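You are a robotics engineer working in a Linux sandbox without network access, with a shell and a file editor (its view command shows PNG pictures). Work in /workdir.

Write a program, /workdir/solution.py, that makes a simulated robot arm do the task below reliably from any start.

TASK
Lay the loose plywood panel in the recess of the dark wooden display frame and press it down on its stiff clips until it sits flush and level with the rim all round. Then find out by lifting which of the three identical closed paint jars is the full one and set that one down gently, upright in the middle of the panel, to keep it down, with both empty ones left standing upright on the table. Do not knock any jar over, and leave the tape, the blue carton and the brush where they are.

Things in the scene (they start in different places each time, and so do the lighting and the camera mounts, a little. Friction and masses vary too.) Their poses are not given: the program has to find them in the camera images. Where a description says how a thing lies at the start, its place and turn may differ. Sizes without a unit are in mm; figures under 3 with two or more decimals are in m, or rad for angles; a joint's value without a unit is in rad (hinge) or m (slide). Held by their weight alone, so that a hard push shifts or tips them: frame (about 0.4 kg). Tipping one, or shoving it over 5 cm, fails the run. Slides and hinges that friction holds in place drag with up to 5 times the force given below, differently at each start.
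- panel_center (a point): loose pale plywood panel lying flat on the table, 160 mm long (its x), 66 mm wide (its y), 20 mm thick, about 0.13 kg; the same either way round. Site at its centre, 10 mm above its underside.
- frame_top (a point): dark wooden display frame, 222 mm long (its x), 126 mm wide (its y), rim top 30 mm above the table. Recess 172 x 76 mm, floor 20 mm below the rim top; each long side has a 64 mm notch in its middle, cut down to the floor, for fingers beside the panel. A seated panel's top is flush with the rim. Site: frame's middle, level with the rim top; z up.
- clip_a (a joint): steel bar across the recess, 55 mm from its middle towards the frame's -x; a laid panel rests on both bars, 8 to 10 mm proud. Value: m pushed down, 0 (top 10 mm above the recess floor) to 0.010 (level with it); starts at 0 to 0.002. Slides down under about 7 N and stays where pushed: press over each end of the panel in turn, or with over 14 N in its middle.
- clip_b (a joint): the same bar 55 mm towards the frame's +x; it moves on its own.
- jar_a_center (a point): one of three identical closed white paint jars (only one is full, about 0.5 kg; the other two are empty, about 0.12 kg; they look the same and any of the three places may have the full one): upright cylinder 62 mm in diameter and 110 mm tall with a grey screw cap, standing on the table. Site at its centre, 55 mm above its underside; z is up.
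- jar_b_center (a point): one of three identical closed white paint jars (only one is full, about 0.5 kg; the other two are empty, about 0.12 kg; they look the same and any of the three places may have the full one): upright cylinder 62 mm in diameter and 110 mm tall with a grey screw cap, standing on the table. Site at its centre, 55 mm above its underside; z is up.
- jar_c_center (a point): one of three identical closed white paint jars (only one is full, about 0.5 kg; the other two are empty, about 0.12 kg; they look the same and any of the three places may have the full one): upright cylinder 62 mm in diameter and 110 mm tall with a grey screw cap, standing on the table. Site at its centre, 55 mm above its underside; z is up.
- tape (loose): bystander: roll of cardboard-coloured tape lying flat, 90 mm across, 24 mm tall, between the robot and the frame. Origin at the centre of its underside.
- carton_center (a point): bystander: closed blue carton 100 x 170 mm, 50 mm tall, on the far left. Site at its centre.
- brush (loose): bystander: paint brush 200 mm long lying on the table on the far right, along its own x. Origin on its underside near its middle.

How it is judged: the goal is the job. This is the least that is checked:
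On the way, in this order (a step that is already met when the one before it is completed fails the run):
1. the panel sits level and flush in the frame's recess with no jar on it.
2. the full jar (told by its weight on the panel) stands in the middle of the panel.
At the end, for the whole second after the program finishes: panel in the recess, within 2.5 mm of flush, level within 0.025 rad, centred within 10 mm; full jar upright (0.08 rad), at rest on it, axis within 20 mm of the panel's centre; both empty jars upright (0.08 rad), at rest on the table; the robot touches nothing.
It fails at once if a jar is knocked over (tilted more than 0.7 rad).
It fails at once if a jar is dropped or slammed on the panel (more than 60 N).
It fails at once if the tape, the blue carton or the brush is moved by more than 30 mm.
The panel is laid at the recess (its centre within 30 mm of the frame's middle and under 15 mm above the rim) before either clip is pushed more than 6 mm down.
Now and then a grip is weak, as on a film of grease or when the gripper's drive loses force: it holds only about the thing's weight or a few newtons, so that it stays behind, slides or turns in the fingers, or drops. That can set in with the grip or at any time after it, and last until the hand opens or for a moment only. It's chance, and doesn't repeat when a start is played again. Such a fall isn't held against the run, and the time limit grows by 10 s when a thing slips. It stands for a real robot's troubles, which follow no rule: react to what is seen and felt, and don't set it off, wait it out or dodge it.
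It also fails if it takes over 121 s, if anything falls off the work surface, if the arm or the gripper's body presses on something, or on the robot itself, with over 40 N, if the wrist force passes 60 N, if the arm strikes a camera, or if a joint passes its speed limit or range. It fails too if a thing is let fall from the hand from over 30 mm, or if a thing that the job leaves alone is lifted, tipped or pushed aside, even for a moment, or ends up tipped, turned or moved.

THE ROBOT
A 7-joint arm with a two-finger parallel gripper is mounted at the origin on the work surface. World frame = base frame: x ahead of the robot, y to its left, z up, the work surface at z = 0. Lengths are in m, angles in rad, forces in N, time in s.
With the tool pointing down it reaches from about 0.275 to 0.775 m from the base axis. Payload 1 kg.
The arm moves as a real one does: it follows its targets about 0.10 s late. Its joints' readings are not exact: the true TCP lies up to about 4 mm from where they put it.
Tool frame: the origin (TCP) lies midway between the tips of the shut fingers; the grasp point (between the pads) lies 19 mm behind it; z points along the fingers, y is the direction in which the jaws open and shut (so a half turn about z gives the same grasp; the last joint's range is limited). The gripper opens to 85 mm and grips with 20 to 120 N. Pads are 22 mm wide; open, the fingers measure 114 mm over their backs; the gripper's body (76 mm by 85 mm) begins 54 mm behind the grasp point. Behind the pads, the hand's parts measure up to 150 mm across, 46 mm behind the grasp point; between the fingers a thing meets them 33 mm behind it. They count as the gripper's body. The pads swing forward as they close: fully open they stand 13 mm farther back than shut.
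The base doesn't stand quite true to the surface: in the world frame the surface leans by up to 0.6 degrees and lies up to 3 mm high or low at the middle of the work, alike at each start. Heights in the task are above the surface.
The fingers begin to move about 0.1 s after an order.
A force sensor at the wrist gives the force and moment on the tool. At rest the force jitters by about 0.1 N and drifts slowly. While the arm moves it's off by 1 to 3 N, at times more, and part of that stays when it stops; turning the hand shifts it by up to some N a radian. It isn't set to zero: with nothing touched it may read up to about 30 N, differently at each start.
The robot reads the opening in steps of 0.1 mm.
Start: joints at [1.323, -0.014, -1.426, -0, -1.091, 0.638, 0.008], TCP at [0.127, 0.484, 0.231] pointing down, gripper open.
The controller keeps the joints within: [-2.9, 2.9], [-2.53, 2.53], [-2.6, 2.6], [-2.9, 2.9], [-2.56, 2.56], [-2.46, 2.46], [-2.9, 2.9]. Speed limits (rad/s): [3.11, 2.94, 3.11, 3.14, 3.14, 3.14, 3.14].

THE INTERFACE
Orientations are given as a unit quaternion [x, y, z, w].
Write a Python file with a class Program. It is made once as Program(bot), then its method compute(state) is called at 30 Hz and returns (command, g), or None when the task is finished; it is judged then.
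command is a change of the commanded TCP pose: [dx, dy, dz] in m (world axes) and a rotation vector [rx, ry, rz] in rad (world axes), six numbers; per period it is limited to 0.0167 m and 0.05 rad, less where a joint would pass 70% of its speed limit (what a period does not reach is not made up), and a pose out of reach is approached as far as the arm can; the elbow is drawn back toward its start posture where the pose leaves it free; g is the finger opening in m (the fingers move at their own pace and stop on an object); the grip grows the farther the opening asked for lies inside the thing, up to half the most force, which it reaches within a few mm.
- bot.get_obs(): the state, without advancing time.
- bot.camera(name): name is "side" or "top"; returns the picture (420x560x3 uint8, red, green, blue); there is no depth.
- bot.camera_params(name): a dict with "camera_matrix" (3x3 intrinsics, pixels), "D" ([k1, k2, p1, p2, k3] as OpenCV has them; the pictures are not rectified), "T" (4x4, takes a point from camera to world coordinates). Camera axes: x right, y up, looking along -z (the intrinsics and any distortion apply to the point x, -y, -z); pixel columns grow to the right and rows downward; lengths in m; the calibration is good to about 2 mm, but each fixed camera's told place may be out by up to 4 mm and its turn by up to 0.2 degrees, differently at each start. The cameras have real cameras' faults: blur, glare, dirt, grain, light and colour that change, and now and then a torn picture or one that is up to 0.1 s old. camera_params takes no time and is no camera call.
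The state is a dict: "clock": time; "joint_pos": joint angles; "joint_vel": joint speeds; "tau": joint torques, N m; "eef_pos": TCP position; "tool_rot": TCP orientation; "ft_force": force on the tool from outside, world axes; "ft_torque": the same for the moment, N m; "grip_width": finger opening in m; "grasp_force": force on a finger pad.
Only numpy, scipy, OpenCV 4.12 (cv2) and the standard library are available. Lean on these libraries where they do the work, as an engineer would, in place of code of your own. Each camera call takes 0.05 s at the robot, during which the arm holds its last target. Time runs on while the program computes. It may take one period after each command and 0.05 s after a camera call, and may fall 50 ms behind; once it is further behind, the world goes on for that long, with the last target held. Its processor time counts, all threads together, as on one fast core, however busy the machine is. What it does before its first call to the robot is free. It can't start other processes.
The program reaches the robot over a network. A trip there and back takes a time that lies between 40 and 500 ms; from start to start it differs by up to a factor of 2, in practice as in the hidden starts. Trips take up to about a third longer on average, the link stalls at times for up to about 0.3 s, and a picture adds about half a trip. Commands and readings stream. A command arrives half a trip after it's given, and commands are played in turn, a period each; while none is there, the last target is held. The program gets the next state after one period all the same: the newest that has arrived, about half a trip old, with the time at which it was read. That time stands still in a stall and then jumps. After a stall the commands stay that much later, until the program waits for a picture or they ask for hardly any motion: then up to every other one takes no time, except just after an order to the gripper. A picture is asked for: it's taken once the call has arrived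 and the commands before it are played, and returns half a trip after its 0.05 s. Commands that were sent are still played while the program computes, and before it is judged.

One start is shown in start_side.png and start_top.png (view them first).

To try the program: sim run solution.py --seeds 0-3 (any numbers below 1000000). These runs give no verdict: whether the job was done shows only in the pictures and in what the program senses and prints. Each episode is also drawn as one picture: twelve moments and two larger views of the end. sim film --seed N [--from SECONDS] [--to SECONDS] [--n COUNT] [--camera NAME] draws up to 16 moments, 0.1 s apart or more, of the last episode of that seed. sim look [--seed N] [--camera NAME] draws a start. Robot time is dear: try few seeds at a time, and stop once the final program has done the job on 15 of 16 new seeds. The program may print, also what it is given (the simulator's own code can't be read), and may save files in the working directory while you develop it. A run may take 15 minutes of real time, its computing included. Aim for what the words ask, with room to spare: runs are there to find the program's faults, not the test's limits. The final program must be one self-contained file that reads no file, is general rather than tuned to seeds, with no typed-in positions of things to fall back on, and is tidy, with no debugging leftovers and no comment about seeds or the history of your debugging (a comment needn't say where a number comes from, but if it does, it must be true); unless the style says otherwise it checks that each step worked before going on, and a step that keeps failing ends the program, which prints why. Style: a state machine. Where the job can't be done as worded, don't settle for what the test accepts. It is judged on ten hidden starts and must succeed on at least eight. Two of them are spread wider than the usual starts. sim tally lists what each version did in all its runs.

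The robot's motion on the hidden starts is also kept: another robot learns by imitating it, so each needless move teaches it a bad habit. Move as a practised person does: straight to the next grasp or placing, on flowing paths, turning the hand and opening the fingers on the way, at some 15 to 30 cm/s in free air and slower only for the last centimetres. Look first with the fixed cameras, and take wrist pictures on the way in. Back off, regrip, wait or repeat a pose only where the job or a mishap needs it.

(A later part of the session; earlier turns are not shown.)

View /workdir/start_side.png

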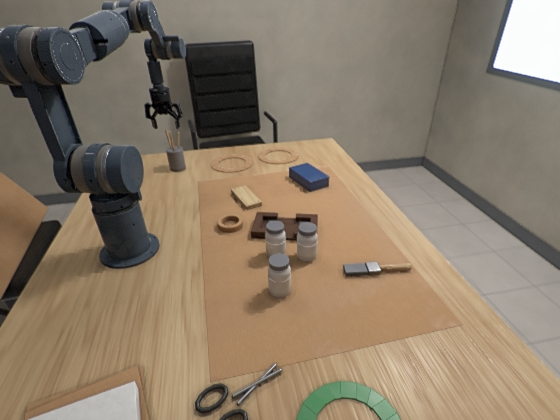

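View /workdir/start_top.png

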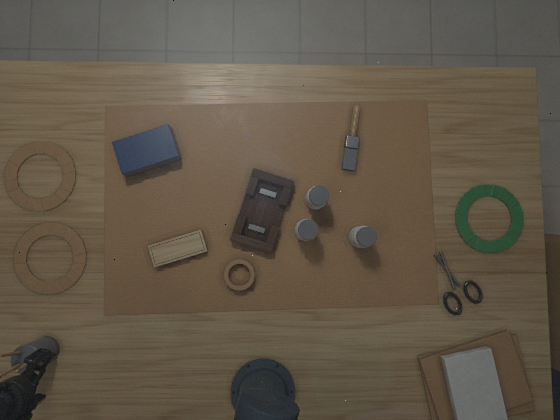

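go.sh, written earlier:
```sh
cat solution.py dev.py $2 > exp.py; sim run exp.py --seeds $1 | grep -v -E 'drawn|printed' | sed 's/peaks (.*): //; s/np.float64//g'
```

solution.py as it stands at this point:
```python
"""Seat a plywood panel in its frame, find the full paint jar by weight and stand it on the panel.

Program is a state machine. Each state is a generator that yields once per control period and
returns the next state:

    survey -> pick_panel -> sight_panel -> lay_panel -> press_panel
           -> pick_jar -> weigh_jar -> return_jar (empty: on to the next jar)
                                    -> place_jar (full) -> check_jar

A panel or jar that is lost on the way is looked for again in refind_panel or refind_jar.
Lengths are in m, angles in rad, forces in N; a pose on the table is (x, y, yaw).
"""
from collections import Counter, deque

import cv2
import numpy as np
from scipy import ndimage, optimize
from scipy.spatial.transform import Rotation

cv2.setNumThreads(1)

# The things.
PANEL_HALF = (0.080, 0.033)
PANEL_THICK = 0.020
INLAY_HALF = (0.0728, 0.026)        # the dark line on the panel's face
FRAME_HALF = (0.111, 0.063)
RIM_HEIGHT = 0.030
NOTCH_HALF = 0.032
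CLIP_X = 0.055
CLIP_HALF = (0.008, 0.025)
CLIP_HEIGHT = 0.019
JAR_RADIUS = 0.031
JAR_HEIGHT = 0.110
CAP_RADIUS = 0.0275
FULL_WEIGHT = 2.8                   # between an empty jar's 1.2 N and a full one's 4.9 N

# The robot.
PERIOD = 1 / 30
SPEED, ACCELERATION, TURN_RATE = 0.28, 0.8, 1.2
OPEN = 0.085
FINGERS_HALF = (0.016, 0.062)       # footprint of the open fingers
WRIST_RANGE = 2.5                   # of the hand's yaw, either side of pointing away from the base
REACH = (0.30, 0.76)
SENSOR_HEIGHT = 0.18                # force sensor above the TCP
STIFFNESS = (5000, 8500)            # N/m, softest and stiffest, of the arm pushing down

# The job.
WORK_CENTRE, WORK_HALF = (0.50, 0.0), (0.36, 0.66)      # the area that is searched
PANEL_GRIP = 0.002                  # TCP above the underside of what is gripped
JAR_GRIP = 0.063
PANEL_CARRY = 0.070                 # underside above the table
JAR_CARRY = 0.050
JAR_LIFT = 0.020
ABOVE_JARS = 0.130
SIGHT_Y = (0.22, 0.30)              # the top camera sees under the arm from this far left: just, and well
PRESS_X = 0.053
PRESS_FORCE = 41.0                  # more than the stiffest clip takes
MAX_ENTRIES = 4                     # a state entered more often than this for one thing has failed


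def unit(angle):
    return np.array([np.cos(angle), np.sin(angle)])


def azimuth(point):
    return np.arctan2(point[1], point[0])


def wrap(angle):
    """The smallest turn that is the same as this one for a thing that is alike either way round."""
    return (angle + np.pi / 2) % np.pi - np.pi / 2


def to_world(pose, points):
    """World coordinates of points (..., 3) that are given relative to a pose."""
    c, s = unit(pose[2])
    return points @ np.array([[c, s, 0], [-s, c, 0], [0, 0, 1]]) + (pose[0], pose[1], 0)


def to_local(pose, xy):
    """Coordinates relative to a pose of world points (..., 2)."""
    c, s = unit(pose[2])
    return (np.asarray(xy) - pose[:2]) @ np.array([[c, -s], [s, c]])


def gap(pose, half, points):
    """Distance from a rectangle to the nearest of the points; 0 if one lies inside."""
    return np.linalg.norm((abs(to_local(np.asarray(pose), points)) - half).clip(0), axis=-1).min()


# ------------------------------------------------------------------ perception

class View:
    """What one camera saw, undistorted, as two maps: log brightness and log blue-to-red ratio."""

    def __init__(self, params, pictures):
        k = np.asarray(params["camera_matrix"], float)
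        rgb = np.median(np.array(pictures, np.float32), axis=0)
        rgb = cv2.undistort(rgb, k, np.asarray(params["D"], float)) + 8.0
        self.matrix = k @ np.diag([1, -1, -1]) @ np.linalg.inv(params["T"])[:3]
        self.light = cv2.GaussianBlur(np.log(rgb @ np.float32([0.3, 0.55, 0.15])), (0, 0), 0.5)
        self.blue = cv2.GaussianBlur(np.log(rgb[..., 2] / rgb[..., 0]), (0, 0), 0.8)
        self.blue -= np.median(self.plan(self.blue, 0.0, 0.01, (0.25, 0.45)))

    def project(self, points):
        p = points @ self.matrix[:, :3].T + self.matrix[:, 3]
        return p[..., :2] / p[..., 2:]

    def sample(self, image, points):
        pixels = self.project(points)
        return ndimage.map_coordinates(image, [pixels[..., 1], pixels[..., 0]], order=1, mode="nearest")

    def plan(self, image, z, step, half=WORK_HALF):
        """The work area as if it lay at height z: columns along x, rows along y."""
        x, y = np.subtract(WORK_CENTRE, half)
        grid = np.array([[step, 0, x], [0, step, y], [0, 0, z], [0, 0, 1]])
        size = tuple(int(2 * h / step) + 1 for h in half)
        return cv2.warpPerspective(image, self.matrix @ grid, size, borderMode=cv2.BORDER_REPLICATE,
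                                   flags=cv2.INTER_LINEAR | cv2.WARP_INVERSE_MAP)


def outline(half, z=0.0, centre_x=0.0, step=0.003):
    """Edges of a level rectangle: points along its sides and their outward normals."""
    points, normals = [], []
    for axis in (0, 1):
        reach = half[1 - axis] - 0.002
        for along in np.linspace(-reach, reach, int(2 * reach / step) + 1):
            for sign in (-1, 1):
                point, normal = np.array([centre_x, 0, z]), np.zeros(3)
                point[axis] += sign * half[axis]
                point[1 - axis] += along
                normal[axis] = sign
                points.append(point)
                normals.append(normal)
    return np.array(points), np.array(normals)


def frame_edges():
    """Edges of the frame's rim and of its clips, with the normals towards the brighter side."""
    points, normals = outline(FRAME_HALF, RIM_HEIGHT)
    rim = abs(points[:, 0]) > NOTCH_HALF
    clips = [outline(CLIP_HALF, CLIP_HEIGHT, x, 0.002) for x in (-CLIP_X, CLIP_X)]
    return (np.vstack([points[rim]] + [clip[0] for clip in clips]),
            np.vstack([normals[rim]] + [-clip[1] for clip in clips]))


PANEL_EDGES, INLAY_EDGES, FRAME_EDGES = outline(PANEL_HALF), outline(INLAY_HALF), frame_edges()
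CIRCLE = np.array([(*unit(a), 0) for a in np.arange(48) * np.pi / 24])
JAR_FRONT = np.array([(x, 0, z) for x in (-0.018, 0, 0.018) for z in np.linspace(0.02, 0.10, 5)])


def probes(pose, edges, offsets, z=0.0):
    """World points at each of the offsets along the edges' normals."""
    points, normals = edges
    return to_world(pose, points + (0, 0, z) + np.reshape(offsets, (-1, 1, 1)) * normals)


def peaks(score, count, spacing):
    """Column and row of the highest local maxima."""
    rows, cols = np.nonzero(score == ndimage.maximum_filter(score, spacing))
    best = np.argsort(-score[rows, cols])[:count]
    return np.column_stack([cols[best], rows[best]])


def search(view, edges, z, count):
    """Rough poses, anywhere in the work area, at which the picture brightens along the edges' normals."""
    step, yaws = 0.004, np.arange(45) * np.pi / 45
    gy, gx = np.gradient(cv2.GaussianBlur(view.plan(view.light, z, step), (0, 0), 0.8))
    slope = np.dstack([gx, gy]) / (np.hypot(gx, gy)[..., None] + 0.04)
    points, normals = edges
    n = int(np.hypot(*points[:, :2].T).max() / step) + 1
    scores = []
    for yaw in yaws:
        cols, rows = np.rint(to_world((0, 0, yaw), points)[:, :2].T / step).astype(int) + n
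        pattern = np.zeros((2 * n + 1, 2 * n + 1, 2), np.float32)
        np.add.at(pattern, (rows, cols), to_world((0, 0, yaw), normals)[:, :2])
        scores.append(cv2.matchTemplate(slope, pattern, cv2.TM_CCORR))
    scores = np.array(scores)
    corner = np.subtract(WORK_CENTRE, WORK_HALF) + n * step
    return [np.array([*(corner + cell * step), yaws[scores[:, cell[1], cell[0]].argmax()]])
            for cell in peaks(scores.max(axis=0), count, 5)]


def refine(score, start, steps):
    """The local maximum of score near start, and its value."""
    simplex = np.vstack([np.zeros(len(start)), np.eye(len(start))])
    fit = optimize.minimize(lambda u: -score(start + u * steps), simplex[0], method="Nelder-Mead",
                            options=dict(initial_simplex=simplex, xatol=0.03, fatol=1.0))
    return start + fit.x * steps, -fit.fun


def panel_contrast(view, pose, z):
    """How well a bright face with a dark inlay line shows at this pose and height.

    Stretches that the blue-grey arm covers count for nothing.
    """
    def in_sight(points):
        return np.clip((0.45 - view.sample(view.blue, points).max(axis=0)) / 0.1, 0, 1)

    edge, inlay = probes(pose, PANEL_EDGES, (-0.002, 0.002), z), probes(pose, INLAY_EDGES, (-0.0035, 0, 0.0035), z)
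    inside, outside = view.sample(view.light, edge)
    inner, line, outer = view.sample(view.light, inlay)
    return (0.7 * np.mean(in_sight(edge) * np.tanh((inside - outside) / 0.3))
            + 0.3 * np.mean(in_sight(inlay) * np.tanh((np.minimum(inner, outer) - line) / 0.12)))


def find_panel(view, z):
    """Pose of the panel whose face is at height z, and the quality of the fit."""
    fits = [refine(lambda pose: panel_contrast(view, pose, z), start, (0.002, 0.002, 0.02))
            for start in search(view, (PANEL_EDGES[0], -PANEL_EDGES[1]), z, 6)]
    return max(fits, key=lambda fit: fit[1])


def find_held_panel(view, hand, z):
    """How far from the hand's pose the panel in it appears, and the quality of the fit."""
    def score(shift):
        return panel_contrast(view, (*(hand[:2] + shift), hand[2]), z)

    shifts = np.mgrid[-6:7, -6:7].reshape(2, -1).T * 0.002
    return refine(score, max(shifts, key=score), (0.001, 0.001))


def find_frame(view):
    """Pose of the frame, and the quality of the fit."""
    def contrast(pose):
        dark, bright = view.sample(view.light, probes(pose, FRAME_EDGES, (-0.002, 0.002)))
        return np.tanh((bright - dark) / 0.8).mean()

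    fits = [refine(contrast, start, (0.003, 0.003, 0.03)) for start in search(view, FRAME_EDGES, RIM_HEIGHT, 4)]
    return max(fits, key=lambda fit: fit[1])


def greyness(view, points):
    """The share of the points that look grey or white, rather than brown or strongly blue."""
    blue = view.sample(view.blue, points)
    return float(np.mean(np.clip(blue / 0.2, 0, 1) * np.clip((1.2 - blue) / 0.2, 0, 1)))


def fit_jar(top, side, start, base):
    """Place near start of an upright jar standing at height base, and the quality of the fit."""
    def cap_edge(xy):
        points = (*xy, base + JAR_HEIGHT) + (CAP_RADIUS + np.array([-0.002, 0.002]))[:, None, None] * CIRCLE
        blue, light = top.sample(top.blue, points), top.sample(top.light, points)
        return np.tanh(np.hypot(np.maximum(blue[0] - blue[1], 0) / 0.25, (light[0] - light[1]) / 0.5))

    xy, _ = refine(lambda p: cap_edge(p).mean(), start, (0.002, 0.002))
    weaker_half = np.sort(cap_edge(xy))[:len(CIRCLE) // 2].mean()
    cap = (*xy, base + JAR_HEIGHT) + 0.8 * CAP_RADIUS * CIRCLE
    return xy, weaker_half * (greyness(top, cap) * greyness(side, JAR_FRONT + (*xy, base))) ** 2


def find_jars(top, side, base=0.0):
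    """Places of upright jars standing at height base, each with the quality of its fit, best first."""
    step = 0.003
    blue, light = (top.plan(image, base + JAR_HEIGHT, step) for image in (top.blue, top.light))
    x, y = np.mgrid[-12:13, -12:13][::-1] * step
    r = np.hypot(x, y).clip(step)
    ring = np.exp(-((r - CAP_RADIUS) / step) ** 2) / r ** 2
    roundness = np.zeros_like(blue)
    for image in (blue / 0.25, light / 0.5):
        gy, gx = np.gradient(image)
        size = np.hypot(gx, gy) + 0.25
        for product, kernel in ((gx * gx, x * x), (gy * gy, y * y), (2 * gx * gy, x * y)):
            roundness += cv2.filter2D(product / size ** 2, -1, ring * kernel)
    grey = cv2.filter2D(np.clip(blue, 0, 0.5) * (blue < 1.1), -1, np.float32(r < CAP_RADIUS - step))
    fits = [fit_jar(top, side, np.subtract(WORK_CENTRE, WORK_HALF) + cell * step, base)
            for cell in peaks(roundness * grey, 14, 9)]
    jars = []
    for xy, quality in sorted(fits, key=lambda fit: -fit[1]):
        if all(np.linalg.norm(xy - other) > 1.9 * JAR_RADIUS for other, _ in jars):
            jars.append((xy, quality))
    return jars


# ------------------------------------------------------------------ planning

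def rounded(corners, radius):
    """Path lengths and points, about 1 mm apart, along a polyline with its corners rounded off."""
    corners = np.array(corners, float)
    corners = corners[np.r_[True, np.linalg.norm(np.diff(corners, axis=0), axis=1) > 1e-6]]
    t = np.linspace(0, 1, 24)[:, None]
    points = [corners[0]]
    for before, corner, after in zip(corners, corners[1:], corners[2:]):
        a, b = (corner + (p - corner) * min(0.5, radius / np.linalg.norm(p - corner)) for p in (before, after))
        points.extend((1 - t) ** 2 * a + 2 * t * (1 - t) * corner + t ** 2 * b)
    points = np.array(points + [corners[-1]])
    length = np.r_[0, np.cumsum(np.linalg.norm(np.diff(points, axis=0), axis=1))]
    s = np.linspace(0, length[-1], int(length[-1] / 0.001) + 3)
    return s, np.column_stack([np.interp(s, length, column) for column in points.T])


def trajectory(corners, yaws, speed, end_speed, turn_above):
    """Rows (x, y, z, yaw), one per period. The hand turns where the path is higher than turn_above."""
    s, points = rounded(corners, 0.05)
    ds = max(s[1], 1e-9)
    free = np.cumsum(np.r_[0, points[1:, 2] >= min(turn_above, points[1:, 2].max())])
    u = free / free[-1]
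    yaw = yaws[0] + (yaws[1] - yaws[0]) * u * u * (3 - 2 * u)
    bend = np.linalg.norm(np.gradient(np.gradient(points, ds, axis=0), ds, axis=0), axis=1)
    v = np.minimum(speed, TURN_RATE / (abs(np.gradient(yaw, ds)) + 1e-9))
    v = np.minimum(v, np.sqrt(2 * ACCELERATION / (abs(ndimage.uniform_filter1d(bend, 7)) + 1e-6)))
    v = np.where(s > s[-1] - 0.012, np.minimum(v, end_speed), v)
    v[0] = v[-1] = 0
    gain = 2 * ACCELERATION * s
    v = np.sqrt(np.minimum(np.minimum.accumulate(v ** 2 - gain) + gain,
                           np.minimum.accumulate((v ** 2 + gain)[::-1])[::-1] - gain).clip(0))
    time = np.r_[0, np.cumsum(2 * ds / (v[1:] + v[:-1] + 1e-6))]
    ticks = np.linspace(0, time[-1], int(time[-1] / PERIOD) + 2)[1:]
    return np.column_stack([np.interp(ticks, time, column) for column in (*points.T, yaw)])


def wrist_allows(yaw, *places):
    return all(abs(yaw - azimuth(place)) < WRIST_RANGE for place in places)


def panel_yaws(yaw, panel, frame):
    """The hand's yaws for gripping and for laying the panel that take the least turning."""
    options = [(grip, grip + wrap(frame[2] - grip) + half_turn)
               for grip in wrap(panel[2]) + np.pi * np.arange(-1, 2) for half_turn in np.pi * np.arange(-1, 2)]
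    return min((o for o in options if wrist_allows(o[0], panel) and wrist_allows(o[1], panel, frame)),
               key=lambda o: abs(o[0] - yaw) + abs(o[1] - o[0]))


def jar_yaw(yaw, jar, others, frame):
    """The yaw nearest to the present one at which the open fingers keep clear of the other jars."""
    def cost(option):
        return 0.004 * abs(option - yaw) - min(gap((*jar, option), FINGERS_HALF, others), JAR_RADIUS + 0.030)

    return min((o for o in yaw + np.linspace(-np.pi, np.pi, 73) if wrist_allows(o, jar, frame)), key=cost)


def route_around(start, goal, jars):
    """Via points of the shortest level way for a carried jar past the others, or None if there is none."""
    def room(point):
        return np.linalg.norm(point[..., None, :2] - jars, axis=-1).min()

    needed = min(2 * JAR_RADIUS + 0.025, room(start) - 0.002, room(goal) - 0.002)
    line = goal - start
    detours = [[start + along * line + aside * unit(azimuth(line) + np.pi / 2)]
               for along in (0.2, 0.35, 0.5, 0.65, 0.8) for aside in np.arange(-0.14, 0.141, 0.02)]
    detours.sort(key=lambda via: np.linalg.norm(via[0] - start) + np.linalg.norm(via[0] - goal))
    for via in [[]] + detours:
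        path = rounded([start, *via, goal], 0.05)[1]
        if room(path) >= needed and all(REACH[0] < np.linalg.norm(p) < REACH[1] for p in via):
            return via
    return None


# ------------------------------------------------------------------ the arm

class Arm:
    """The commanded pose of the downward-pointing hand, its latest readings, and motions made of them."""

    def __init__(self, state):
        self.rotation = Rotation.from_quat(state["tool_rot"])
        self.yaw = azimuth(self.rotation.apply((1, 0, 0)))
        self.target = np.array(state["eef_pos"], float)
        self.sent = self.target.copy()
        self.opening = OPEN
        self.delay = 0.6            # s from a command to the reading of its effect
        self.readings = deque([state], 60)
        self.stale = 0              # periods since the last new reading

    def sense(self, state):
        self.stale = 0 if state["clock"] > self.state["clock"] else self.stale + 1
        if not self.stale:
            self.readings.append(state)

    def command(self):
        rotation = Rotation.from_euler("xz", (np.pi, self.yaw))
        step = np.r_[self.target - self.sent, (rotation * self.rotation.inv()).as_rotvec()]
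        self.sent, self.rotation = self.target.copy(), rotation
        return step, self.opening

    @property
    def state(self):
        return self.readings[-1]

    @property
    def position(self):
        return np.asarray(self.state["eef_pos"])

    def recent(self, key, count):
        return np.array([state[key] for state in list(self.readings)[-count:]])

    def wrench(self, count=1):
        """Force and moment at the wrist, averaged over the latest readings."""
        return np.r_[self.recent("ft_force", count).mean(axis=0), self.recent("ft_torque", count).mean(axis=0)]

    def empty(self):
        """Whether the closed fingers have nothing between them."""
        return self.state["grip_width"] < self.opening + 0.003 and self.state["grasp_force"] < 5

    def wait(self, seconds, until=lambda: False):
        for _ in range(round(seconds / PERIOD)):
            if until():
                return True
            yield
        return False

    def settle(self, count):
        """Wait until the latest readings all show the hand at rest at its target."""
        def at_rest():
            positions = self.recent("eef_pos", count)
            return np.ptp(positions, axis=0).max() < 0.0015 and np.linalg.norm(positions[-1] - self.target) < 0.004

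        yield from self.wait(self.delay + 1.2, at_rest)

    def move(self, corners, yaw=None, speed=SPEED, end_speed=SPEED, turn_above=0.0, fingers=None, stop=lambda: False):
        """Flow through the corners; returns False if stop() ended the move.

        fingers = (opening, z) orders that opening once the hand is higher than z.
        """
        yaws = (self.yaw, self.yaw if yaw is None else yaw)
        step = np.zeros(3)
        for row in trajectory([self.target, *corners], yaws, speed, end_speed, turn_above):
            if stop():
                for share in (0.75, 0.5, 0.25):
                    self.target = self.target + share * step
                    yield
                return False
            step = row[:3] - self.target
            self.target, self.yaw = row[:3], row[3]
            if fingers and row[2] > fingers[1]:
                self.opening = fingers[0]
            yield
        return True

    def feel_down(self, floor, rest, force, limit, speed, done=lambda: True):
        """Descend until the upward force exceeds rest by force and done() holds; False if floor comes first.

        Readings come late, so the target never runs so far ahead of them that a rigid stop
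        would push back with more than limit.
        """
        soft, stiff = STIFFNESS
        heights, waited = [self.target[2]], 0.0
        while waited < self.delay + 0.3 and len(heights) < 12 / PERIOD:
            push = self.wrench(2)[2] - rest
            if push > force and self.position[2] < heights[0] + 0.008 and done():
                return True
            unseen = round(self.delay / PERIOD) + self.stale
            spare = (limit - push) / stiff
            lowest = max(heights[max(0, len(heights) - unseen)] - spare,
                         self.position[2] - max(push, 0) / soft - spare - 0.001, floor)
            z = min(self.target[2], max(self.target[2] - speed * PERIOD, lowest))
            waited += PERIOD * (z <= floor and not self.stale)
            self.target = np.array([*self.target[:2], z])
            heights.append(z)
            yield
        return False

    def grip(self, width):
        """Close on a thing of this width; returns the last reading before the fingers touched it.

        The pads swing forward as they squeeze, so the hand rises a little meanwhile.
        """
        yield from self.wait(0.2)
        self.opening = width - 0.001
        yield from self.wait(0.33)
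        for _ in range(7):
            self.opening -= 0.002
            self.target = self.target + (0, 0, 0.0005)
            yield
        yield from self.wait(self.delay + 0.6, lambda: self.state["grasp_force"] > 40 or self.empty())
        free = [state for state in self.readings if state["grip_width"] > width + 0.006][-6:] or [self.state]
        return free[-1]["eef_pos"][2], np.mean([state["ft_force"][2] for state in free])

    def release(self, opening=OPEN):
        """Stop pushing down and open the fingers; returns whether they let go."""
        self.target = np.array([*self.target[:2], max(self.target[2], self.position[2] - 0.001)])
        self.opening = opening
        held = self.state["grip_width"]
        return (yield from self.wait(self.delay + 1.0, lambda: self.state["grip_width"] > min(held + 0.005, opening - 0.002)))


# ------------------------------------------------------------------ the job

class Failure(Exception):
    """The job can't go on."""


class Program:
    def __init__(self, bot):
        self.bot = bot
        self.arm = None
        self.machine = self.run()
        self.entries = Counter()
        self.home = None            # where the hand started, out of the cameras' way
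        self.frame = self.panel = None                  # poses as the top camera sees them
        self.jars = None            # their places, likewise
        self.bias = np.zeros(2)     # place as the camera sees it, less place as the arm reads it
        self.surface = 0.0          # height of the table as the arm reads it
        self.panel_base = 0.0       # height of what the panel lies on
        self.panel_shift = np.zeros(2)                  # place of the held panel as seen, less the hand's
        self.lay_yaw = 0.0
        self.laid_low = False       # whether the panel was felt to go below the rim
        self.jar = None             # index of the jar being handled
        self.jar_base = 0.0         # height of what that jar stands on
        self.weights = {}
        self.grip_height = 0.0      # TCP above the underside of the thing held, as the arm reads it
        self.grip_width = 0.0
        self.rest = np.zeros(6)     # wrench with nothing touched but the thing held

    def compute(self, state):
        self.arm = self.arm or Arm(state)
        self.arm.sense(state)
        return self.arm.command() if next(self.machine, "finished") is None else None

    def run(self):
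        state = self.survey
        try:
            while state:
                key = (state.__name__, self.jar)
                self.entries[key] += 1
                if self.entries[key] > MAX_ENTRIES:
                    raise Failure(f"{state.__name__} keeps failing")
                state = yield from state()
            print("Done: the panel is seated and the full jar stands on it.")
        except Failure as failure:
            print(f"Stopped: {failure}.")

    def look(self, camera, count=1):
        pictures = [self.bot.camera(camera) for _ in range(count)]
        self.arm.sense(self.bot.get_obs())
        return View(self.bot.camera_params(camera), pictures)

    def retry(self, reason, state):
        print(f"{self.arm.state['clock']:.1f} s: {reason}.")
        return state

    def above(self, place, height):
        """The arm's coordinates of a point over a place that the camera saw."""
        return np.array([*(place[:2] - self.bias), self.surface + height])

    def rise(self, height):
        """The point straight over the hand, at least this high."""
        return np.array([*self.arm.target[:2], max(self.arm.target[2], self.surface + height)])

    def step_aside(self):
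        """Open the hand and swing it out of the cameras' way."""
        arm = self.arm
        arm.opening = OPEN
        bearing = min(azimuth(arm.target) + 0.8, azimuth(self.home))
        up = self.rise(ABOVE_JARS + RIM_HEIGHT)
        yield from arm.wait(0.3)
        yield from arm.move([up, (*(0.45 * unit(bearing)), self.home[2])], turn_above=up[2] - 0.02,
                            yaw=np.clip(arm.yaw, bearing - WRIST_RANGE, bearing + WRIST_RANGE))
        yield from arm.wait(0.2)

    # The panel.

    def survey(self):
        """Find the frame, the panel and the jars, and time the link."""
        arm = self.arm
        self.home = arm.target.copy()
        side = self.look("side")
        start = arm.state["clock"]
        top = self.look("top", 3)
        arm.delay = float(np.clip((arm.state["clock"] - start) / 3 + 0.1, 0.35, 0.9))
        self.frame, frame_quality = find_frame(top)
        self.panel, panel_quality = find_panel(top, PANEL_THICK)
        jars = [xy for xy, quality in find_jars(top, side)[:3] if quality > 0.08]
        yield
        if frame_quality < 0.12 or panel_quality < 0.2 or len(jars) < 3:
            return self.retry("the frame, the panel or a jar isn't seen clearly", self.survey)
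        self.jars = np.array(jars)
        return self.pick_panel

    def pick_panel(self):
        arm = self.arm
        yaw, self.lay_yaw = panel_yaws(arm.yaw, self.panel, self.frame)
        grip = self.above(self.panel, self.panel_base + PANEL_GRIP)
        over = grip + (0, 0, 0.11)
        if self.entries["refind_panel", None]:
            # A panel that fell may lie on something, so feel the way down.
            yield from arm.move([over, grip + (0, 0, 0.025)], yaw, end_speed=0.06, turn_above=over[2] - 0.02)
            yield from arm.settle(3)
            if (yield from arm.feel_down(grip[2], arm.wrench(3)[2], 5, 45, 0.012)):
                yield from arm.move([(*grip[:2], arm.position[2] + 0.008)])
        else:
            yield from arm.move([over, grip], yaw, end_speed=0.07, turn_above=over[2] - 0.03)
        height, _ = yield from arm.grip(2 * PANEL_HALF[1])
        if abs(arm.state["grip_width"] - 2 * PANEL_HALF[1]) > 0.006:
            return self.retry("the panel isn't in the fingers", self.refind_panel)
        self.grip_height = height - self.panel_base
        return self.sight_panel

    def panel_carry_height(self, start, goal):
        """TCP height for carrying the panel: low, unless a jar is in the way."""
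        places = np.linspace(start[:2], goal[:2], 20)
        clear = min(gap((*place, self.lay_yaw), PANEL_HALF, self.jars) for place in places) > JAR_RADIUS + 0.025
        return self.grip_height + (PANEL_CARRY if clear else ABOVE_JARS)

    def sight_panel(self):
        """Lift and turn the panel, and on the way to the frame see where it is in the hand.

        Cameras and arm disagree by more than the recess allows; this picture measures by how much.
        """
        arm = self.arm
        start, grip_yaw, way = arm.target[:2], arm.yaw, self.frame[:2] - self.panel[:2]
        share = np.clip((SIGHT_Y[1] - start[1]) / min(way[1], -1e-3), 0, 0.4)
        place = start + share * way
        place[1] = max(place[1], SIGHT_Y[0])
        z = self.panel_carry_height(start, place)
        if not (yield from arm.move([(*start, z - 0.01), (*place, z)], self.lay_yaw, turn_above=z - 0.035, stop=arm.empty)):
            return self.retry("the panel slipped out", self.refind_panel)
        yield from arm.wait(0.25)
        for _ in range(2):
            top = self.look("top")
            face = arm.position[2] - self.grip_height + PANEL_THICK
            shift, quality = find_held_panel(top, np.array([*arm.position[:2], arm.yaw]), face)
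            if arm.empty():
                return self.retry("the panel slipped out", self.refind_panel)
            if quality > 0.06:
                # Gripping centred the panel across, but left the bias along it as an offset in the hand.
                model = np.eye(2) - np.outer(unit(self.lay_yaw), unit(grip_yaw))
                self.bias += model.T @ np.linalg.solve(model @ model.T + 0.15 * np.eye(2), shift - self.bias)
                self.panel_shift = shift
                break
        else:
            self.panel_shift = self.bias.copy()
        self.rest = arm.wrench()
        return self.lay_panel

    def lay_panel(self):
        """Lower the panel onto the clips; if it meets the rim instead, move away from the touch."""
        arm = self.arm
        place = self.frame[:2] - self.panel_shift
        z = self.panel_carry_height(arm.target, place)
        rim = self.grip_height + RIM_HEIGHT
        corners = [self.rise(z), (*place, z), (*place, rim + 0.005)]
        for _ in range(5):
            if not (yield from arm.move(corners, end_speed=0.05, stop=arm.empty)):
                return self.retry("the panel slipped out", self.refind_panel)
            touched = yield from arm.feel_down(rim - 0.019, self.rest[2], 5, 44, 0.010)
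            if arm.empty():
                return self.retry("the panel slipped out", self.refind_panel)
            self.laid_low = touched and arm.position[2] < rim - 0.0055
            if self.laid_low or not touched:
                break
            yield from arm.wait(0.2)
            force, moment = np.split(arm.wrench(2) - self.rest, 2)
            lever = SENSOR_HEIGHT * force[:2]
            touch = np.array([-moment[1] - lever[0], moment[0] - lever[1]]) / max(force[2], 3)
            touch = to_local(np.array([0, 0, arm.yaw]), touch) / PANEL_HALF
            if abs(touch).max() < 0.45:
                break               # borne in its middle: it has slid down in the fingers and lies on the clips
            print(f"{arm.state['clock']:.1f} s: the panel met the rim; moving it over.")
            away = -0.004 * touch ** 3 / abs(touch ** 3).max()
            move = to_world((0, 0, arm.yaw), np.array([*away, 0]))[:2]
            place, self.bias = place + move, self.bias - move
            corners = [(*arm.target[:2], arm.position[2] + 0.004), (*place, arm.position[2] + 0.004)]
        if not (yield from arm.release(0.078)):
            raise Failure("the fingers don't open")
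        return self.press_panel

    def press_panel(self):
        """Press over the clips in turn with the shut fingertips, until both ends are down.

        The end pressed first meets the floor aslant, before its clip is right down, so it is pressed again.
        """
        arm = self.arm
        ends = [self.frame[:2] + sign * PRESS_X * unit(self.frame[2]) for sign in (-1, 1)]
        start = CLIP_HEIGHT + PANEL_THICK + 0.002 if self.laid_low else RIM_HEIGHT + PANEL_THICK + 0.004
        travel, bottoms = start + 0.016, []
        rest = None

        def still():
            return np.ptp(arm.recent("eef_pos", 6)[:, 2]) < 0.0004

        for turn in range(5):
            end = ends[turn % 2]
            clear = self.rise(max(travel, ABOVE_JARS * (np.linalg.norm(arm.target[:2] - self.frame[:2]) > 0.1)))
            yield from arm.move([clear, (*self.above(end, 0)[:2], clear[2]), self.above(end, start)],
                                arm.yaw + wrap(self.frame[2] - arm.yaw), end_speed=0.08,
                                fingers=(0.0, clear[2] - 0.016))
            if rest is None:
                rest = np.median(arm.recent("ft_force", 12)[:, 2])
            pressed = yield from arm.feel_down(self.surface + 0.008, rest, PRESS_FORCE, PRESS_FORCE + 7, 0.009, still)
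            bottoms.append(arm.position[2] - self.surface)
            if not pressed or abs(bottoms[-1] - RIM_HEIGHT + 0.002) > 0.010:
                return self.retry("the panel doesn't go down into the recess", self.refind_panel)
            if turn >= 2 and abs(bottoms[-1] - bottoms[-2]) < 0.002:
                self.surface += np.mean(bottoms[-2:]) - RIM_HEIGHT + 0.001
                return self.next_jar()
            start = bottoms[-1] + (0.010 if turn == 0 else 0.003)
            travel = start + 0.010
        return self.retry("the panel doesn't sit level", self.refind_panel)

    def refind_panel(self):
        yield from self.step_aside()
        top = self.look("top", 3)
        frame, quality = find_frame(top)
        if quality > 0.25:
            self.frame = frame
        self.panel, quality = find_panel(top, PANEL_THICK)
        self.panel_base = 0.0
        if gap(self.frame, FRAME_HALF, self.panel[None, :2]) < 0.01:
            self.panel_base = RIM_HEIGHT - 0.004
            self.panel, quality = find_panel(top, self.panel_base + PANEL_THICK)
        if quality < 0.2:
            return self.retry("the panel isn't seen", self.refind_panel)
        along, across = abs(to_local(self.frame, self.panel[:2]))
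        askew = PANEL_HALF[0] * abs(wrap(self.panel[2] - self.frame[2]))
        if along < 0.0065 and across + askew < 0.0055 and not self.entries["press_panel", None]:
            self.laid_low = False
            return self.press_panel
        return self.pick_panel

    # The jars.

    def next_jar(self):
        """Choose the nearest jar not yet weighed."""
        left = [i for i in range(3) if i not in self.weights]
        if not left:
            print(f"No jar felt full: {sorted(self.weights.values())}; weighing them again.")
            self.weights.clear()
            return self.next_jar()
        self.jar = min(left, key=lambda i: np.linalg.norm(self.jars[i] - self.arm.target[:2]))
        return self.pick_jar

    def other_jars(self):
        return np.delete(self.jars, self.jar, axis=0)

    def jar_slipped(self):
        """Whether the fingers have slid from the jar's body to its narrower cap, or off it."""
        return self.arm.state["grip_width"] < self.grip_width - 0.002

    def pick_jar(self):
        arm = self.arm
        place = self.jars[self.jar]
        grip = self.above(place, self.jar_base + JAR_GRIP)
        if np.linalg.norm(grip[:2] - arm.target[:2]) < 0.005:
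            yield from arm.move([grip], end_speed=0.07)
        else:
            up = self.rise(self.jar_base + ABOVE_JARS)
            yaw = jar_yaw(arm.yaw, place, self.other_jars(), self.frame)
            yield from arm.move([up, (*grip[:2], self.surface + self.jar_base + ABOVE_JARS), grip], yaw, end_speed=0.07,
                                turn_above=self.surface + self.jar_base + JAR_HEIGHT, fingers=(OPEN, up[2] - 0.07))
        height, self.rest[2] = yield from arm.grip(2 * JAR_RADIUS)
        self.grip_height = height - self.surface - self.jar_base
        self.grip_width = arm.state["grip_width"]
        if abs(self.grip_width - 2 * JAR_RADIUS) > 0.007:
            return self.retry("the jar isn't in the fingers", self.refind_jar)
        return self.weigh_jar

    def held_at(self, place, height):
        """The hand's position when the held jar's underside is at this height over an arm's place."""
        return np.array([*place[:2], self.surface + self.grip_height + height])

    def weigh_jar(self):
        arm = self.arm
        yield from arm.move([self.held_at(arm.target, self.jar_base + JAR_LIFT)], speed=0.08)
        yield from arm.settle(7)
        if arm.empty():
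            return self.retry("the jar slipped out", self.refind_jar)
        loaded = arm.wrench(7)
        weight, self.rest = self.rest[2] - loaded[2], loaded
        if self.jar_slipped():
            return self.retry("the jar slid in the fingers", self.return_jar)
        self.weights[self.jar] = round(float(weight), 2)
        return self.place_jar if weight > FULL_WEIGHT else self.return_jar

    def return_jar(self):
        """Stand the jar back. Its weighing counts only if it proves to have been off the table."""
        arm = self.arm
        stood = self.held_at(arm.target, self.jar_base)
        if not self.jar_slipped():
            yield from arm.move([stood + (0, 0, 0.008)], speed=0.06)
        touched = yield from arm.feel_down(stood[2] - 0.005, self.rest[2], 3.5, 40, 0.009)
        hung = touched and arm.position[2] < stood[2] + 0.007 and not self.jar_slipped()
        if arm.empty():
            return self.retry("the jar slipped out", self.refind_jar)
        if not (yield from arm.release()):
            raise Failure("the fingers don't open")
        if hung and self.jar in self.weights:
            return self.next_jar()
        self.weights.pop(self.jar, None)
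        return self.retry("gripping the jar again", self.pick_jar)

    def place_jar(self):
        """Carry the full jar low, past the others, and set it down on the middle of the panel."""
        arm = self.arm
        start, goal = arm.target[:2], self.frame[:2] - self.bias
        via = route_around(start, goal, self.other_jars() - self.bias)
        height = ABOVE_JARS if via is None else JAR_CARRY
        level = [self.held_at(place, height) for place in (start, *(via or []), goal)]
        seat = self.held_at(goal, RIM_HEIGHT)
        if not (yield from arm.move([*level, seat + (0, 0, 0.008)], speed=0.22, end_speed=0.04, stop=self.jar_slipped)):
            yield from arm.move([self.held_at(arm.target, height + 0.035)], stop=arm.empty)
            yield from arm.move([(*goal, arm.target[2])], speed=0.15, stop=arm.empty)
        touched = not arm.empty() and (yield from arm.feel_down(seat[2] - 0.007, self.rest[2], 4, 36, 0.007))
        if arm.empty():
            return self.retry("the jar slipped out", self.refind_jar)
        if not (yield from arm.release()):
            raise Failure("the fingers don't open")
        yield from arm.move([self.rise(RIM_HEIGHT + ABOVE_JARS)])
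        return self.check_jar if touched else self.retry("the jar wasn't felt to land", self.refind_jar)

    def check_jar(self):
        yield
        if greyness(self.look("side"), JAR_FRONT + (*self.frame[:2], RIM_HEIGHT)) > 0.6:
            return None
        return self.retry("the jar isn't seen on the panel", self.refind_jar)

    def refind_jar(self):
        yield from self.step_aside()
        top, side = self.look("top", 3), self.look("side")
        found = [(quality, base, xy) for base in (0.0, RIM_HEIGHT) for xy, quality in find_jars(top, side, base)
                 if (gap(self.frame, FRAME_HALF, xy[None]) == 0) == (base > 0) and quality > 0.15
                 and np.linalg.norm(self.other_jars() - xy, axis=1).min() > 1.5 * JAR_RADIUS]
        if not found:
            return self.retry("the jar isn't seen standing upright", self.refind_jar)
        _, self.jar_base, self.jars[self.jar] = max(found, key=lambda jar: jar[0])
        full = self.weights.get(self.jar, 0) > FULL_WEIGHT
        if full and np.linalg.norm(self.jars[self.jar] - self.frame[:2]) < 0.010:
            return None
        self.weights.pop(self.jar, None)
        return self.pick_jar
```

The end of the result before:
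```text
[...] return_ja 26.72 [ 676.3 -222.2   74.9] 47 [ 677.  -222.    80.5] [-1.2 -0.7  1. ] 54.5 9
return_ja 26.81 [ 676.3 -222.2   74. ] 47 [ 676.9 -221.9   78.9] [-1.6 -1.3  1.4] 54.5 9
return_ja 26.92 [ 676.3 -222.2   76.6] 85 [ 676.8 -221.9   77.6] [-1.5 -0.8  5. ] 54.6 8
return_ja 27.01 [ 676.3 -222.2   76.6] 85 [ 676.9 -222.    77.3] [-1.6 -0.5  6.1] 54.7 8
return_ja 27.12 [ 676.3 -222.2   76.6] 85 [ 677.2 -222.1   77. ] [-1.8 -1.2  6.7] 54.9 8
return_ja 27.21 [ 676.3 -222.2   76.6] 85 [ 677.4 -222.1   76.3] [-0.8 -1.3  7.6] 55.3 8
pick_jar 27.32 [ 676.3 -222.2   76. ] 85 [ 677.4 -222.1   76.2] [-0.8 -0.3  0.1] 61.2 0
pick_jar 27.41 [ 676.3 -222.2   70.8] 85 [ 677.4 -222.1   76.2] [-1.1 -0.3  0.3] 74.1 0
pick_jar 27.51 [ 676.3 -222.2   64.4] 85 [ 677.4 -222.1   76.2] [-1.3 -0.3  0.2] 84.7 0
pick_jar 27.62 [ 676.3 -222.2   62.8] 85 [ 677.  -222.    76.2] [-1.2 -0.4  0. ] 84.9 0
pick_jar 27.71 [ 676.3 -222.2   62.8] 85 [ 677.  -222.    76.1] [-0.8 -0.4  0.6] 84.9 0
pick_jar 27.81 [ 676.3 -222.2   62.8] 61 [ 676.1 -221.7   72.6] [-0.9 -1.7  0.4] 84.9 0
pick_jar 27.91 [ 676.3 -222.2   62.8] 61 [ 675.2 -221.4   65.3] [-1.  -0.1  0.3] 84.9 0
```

```bash
cd /workdir; python3 - <<'E'
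s=open('solution.py').read()
def rep(a,b):
    global s
    assert s.count(a)==1,(s.count(a),a)
    s=s.replace(a,b)
rep("STIFFNESS = (5000, 8500) ","STIFFNESS = (5000, 10000)")
rep("JAR_CARRY = 0.050\n","JAR_CARRY = 0.070                   # a jar that slides down to its cap still clears the rim\n")
rep("PRESS_FORCE = 41.0 ","PRESS_FORCE = 40.0 ")
rep("""        for _ in range(7):
            self.opening -= 0.002
            self.target = self.target + (0, 0, 0.0005)
            yield
        yield from self.wait(self.delay + 0.6, lambda: self.state["grasp_force"] > 40 or self.empty())
""","""        for _ in range(7):
            self.opening -= 0.0006
            self.target = self.target + (0, 0, 0.0005)
            yield
        self.opening = width - 0.015
        yield from self.wait(self.delay + 0.5, lambda: self.firm() or self.empty())
""")
rep('''    def wait(self, seconds''','''    def firm(self):
        return self.state["grasp_force"] > 35

    def wait(self, seconds''')
rep('''"""Close on a thing of this width; returns the last reading before the fingers touched it.
''','''"""Close on a thing of this width; returns the hand's height and upward force just before the touch.
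''')
rep('''        """Stop pushing down and open the fingers; returns whether they let go."""
        self.target = np.array([*self.target[:2], max(self.target[2], self.position[2] - 0.001)])
        self.opening = opening
        held = self.state["grip_width"]
        return (yield from self.wait(self.delay + 1.0, lambda: self.state["grip_width"] > min(held + 0.005, opening - 0.002)))
''','''        """Stop pushing down and open the fingers."""
        self.ease()
        self.opening = opening
        clear = min(self.state["grip_width"] + 0.005, opening - 0.002)
        if not (yield from self.wait(self.delay + 2.0, lambda: self.state["grip_width"] > clear)):
            raise Failure("the fingers don't open")
''')
rep('''    def release(self''','''    def ease(self):
        """Take back a target that lies below the hand."""
        self.target = np.array([*self.target[:2], max(self.target[2], self.position[2] - 0.001)])

    def release(self''')
rep('''class Failure(Exception):
    """The job can't go on."""


''','')
rep('''class Arm:
''','''class Failure(Exception):
    """The job can't go on."""


class Arm:
''')
s=s.replace('''        if not (yield from arm.release()):
            raise Failure("the fingers don't open")
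''','''        yield from arm.release()
''')
rep('''        if not (yield from arm.release(0.078)):
            raise Failure("the fingers don't open")
''','''        yield from arm.release(0.078)
''')
a=s.index("    def pick_panel(self):");b=s.index("    def panel_carry_height")
s=s[:a]+'''    def pick_panel(self):
        arm = self.arm
        yaw, self.lay_yaw = panel_yaws(arm.yaw, self.panel, self.frame)
        grip = self.above(self.panel, self.panel_base + PANEL_GRIP)
        over = grip + (0, 0, 0.11)
        if np.linalg.norm(grip[:2] - arm.target[:2]) < 0.005:
            yield from arm.move([arm.target - (0, 0, 0.002)])
        elif self.panel_fell:
            # It may lie on something now, so feel the way down.
            yield from arm.move([over, grip + (0, 0, 0.025)], yaw, end_speed=0.06, turn_above=over[2] - 0.02)
            yield from arm.settle(3)
            if (yield from arm.feel_down(grip[2], arm.wrench(3)[2], 5, 45, 0.012)):
                yield from arm.move([(*grip[:2], arm.position[2] + 0.008)])
        else:
            yield from arm.move([over, grip], yaw, end_speed=0.07, turn_above=over[2] - 0.03)
        height, _ = yield from arm.grip(2 * PANEL_HALF[1])
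        if abs(arm.state["grip_width"] - 2 * PANEL_HALF[1]) > 0.006:
            return self.retry("the panel isn't in the fingers", self.refind_panel)
        if not arm.firm():
            yield from arm.release()
            return self.retry("the grip on the panel is weak", self.pick_panel)
        self.grip_height = height - self.panel_base
        return self.sight_panel

'''+s[b:]
rep("0.15 * np.eye(2)","0.08 * np.eye(2)")
rep("        for _ in range(5):\n            if not (yield from arm.move(corners","        for tries_left in (3, 2, 1, 0):\n            if not (yield from arm.move(corners")
rep("""            self.laid_low = touched and arm.position[2] < rim - 0.0055
            if self.laid_low or not touched:
                break
""","""            low = arm.position[2] < rim - 0.0055
            self.laid_low = touched and low and not self.panel_fell
            if low or not touched or not tries_left:
                break
""")
rep("rim - 0.019, self.rest[2], 5, 44, 0.010)","rim - 0.019, self.rest[2], 5, 48, 0.010)")
a=s.index("        ends = [self.frame");b=s.index("    def refind_panel")
s=s[:a]+'''        ends = [self.above(self.frame[:2] + sign * PRESS_X * unit(self.frame[2]), 0)[:2] for sign in (-1, 1)]
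        # The highest that each end can be.
        tops = [PANEL_THICK + (CLIP_HEIGHT if self.laid_low else RIM_HEIGHT) + 0.002] * 2
        yaw = min((o for o in wrap(self.frame[2]) + np.pi * np.arange(-1, 2) if wrist_allows(o, self.frame)),
                  key=lambda o: abs(o - arm.yaw))
        rest = None

        def still():
            return np.ptp(arm.recent("eef_pos", 6)[:, 2]) < 0.0003

        for turn in range(5):
            end = turn % 2
            up = self.rise(max(tops) + (0.014 if turn == 0 else 0.010))
            yield from arm.move([up, (*ends[end], up[2]), (*ends[end], tops[end])], yaw, end_speed=0.08,
                                fingers=(0.0, up[2] - 0.016))
            if rest is None:
                rest = np.median(arm.recent("ft_force", 12)[:, 2])
            pressed = yield from arm.feel_down(0.008, rest, PRESS_FORCE, PRESS_FORCE + 7, 0.009, still)
            bottom = arm.position[2]
            if not pressed or abs(bottom - RIM_HEIGHT) > 0.008:
                return self.retry("the panel doesn't go down into the recess", self.refind_panel)
            tops[end] = bottom + 0.001
            if turn >= 2 and abs(tops[0] - tops[1]) < 0.002:
                self.surface = np.mean(tops) - RIM_HEIGHT
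                return self.next_jar()
        return self.retry("the panel doesn't sit level", self.refind_panel)

'''+s[b:]
a=s.index("    def refind_panel");b=s.index("    # The jars.")
s=s[:a]+'''    def refind_panel(self):
        """Look afresh for a panel that fell or doesn't seat."""
        self.panel_fell, self.laid_low, self.panel_base = True, False, 0.0
        yield from self.step_aside()
        top = self.look("top", 3)
        frame, quality = find_frame(top)
        if quality > 0.25:
            self.frame = frame
        self.panel, quality = find_panel(top, PANEL_THICK)
        if gap(self.frame, FRAME_HALF, self.panel[None, :2]) < 0.01:
            self.panel_base = RIM_HEIGHT - 0.004
            self.panel, quality = find_panel(top, self.panel_base + PANEL_THICK)
        if quality < 0.2:
            return self.retry("the panel isn't seen", self.refind_panel)
        along, across = abs(to_local(self.frame, self.panel[:2]))
        askew = PANEL_HALF[0] * abs(wrap(self.panel[2] - self.frame[2]))
        if along < 0.0065 and across + askew < 0.0055 and self.entries["press_panel", None] < 2:
            return self.press_panel
        if along + askew < 0.015 and across < 0.012:
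            self.panel_base = CLIP_HEIGHT       # the fingers have room in the notches
        return self.pick_panel

'''+s[b:]
rep("        self.laid_low = False       # whether","        self.panel_fell = False\n        self.laid_low = False       # whether")
rep("< self.grip_width - 0.002","< self.grip_width - 0.0025")
rep('''        self.grip_width = arm.state["grip_width"]
        if abs(self.grip_width - 2 * JAR_RADIUS) > 0.007:
            return self.retry("the jar isn't in the fingers", self.refind_jar)
''','''        self.grip_width = min(arm.state["grip_width"], 2 * JAR_RADIUS - 0.0025)
        if abs(arm.state["grip_width"] - 2 * JAR_RADIUS) > 0.006:
            return self.retry("the jar isn't in the fingers", self.refind_jar)
        if not arm.firm():
            yield from arm.release()
            return self.retry("the grip on the jar is weak", self.pick_jar)
''')
rep('''        if self.jar_slipped():
            return self.retry("the jar slid in the fingers", self.return_jar)
''','''        if self.jar_slipped() or (weight > FULL_WEIGHT and not arm.firm()):
            return self.retry("the jar is sliding in the fingers", self.return_jar)
''')
rep("3.5, 40, 0.009)","3.5, 45, 0.009)")
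a=s.index("    def place_jar");b=s.index("    def check_jar")
s=s[:a]+'''    def carry_jar(self, goal, height, stop):
        """Carry the jar low and around the others, or else over them, ending at this height over the goal."""
        start = self.arm.target[:2]
        via = route_around(start, goal, self.other_jars() - self.bias)
        level = [self.held_at(place, ABOVE_JARS if via is None else JAR_CARRY) for place in (start, *(via or []), goal)]
        return (yield from self.arm.move([*level, self.held_at(goal, height)], speed=0.22, end_speed=0.04, stop=stop))

    def place_jar(self):
        """Set the full jar down gently on the middle of the panel."""
        arm = self.arm
        goal = self.frame[:2] - self.bias
        if not (yield from self.carry_jar(goal, RIM_HEIGHT + 0.008, self.jar_slipped)):
            # It hangs lower now, by an unknown amount: feel all the way down.
            if np.linalg.norm(goal - arm.target[:2]) < 0.003:
                arm.ease()
            else:
                yield from self.carry_jar(goal, JAR_CARRY, arm.empty)
        floor = self.held_at(goal, RIM_HEIGHT - 0.007)[2]
        speed = 0.012 if self.jar_slipped() else 0.007
        touched = not arm.empty() and (yield from arm.feel_down(floor, self.rest[2], 4, 45, speed))
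        if arm.empty():
            return self.retry("the jar slipped out", self.refind_jar)
        yield from arm.release()
        yield from arm.move([self.rise(RIM_HEIGHT + ABOVE_JARS)])
        return self.check_jar if touched else self.retry("the jar wasn't felt to land", self.refind_jar)

'''+s[b:]
open('solution.py','w').write(s)
E
rm log/r_*; bash go.sh 3-10
```

```text
seed 3: ran (74.83 s, 1.93 s of it while the program computed)
  {'wrist_N': 49.25, 'joint_speed': 0.37}
    6.1 s: the panel slipped out.
    18.2 s: the panel slipped out.
    Done: the panel is seated and the full jar stands on it.
    survey@1.9 [0.507 0.028 0.055] [0.566 0.271 1.33 ] delay 0.47 | pick_panel@5.4 w 64.9 h 3.2 | sight_panel@6.1 shift [0. 0.] bias [0. 0.] | refind_panel@10.1  | pick_panel@17.5 w 64.9 h 2.3 | sight_panel@18.2 shift [0. 0.] bias [0. 0.] | refind_panel@22.2  | pick_panel@29.6 w 64.9 h 2.3 | sight_panel@31.8 shift [ 0.8 -0.5] bias [ 0.4 -0.5] | lay_panel@35.8 low False | press_panel@48.2 surface 0.1 | pick_jar@51.2 w 59.7 h 64.1 | weigh_jar@52.1 {2: 1.39} w 58.7 | return_jar@54.4  | pick_jar@56.9 w 59.6 h 64.2 | weigh_jar@57.8 {2: 1.39, 1: 0.99} w 58.8 | return_jar@60.0  | pick_jar@62.3 w 59.6 h 64.3 | weigh_jar@63.2 {2: 1.39, 1: 0.99, 0: 5.37} w 58.4 | place_jar@68.8  | check_jar@69.2 
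    END panel [2.2 0.4] 0.006 jar [(array([-2. ,  1.8]), 0.47)] others moved [(1.9), (0.9)]
seed 4: ran (31.49 s, 0.93 s of it while the program computed)
  {'wrist_N': 50.5, 'joint_speed': 0.35}
    Done: the panel is seated and the full jar stands on it.
    survey@1.7 [0.478 0.071 3.031] [0.462 0.27  2.745] delay 0.41 | pick_panel@5.2 w 65.0 h 1.7 | sight_panel@6.4 shift [2.1 2.6] bias [0.8 2.7] | lay_panel@10.3 low True | press_panel@19.0 surface 0.4 | pick_jar@21.4 w 60.1 h 64.0 | weigh_jar@22.2 {1: 4.49} w 58.8 | place_jar@26.0  | check_jar@26.3 
    END panel [-0.7 -1.2] 0.0 jar [(array([1.5, 0. ]), 0.53)] others moved [(0.0), (0.0)]
seed 5: ran (58.43 s, 0.91 s of it while the program computed)
  {'wrist_N': 47.63, 'joint_speed': 0.37}
    27.3 s: the jar is sliding in the fingers.
    28.8 s: gripping the jar again.
    42.4 s: the jar is sliding in the fingers.
    44.1 s: gripping the jar again.
    Done: the panel is seated and the full jar stands on it.
    survey@2.1 [ 0.619 -0.007  2.989] [0.553 0.284 0.479] delay 0.52 | pick_panel@5.5 w 65.1 h 3.3 | sight_panel@7.1 shift [-0.5  1.4] bias [0.2 1.2] | lay_panel@11.8 low True | press_panel@23.6 surface -0.6 | pick_jar@26.4 w 59.6 h 63.9 | weigh_jar@27.3 {} w 54.6 | return_jar@28.8  | pick_jar@30.1 w 59.7 h 63.2 | weigh_jar@31.0 {1: 0.92} w 59.0 | return_jar@33.4  | pick_jar@35.7 w 59.7 h 64.5 | weigh_jar@36.6 {1: 0.92, 2: 0.91} w 58.7 | return_jar@39.0  | pick_jar@41.5 w 59.7 h 64.8 | weigh_jar@42.4 {1: 0.92, 2: 0.91} w 54.4 | return_jar@44.1  | pick_jar@45.4 w 60.1 h 62.0 | weigh_jar@46.2 {1: 0.92, 2: 0.91, 0: 5.3} w 59.0 | place_jar@52.0  | check_jar@52.4 
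    END panel [-0.9 -1.1] 0.0 jar [(array([1.1, 0.1]), 0.39)] others moved [(1.0), (3.5)]
seed 6: ran (54.16 s, 0.9 s of it while the program computed)
  {'wrist_N': 49.28, 'joint_speed': 0.4}
    33.3 s: the jar is sliding in the fingers.
    35.2 s: gripping the jar again.
    Done: the panel is seated and the full jar stands on it.
    survey@2.2 [ 0.541 -0.095  0.228] [0.552 0.328 2.61 ] delay 0.53 | pick_panel@5.8 w 64.9 h 3.2 | sight_panel@7.5 shift [0.5 4.1] bias [-2.3  2.8] | lay_panel@12.5 low True | press_panel@23.8 surface -0.6 | pick_jar@26.4 w 60.0 h 64.0 | weigh_jar@27.4 {2: 1.08} w 58.9 | return_jar@29.8  | pick_jar@32.4 w 59.5 h 64.1 | weigh_jar@33.3 {2: 1.08} w 54.6 | return_jar@35.2  | pick_jar@36.5 w 59.5 h 63.7 | weigh_jar@37.4 {2: 1.08, 0: 1.18} w 58.8 | return_jar@39.8  | pick_jar@42.6 w 59.5 h 64.4 | weigh_jar@43.5 {2: 1.08, 0: 1.18, 1: 4.77} w 58.6 | place_jar@47.9  | check_jar@48.3 
    END panel [ 2.4 -2.3] -0.003 jar [(array([-3.1,  0.6]), 0.47)] others moved [(2.9), (0.3)]
seed 7: ran (52.0 s, 1.01 s of it while the program computed)
  {'wrist_N': 44.86, 'joint_speed': 0.32}
    27.1 s: the jar is sliding in the fingers.
    31.6 s: gripping the jar again.
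    Done: the panel is seated and the full jar stands on it.
    survey@2.2 [0.562 0.083 2.949] [0.475 0.39  0.693] delay 0.54 | pick_panel@5.3 w 65.1 h 3.2 | sight_panel@7.3 shift [-0.6  0.9] bias [-0.1  0.8] | lay_panel@12.0 low True | press_panel@23.2 surface 0.0 | pick_jar@26.2 w 59.7 h 64.3 | weigh_jar@27.1 {} w 54.7 | return_jar@31.6  | pick_jar@32.8 w 59.6 h 60.7 | weigh_jar@33.7 {2: 0.74} w 59.1 | return_jar@36.0  | pick_jar@38.5 w 59.6 h 64.5 | weigh_jar@39.5 {2: 0.74, 0: 4.64} w 58.5 | place_jar@45.3  | check_jar@46.0 
    END panel [-4.4 -1.4] 0.003 jar [(array([ 2.1, -0.2]), 0.48)] others moved [(0.0), (3.7)]
seed 8: ran (40.02 s, 0.93 s of it while the program computed)
  {'wrist_N': 48.26, 'joint_speed': 0.37}
    Done: the panel is seated and the full jar stands on it.
    survey@1.8 [0.53  0.054 0.202] [0.453 0.301 1.666] delay 0.42 | pick_panel@4.9 w 64.9 h 3.2 | sight_panel@7.1 shift [ 0.5 -2.6] bias [-1.9 -2.7] | lay_panel@11.2 low True | press_panel@20.7 surface 0.0 | pick_jar@23.4 w 59.7 h 64.3 | weigh_jar@24.3 {2: 1.15} w 58.7 | return_jar@26.4  | pick_jar@28.7 w 59.9 h 64.0 | weigh_jar@29.6 {2: 1.15, 1: 4.91} w 58.8 | place_jar@34.3  | check_jar@34.6 
    END panel [2.9 1.1] 0.004 jar [(array([-2.1,  0.6]), 0.55)] others moved [(0.0), (2.9)]
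seed 9: ran (48.6 s, 0.92 s of it while the program computed)
  {'wrist_N': 50.61, 'joint_speed': 0.34}
    Done: the panel is seated and the full jar stands on it.
    survey@1.9 [0.657 0.092 0.193] [0.458 0.364 0.747] delay 0.44 | pick_panel@4.8 w 65.1 h 3.2 | sight_panel@6.4 shift [-1.5  2.3] bias [-0.2  2.3] | lay_panel@10.7 low True | press_panel@22.2 surface -0.5 | pick_jar@25.0 w 59.7 h 63.9 | weigh_jar@25.8 {2: 1.02} w 59.0 | return_jar@28.0  | pick_jar@30.5 w 59.3 h 64.5 | weigh_jar@31.3 {2: 1.02, 0: 1.4} w 58.6 | return_jar@33.5  | pick_jar@35.9 w 59.3 h 63.8 | weigh_jar@36.8 {2: 1.02, 0: 1.4, 1: 4.66} w 58.7 | place_jar@42.5  | check_jar@42.9 
    END panel [3.  0.4] -0.001 jar [(array([-4.5,  1.6]), 0.36)] others moved [(3.0), (9.4)]
seed 10: ran (38.35 s, 0.91 s of it while the program computed)
  {'wrist_N': 45.24, 'joint_speed': 0.29}
    10.1 s: the panel met the rim; moving it over.
    10.6 s: the panel met the rim; moving it over.
    Done: the panel is seated and the full jar stands on it.
    survey@2.1 [ 0.574 -0.042  2.893] [0.446 0.23  2.787] delay 0.51 | pick_panel@5.5 w 65.1 h 3.2 | sight_panel@6.7 shift [9.7 0.6] bias [1.5 3.3] | lay_panel@12.8 low True | press_panel@23.7 surface -0.6 | pick_jar@26.6 w 59.5 h 64.5 | weigh_jar@27.5 {0: 5.04} w 58.5 | place_jar@32.0  | check_jar@32.5 
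    END panel [-2.7  3.9] 0.008 jar [(array([1.6, 0.1]), 0.45)] others moved [(0.1), (0.2)]
8 run
```

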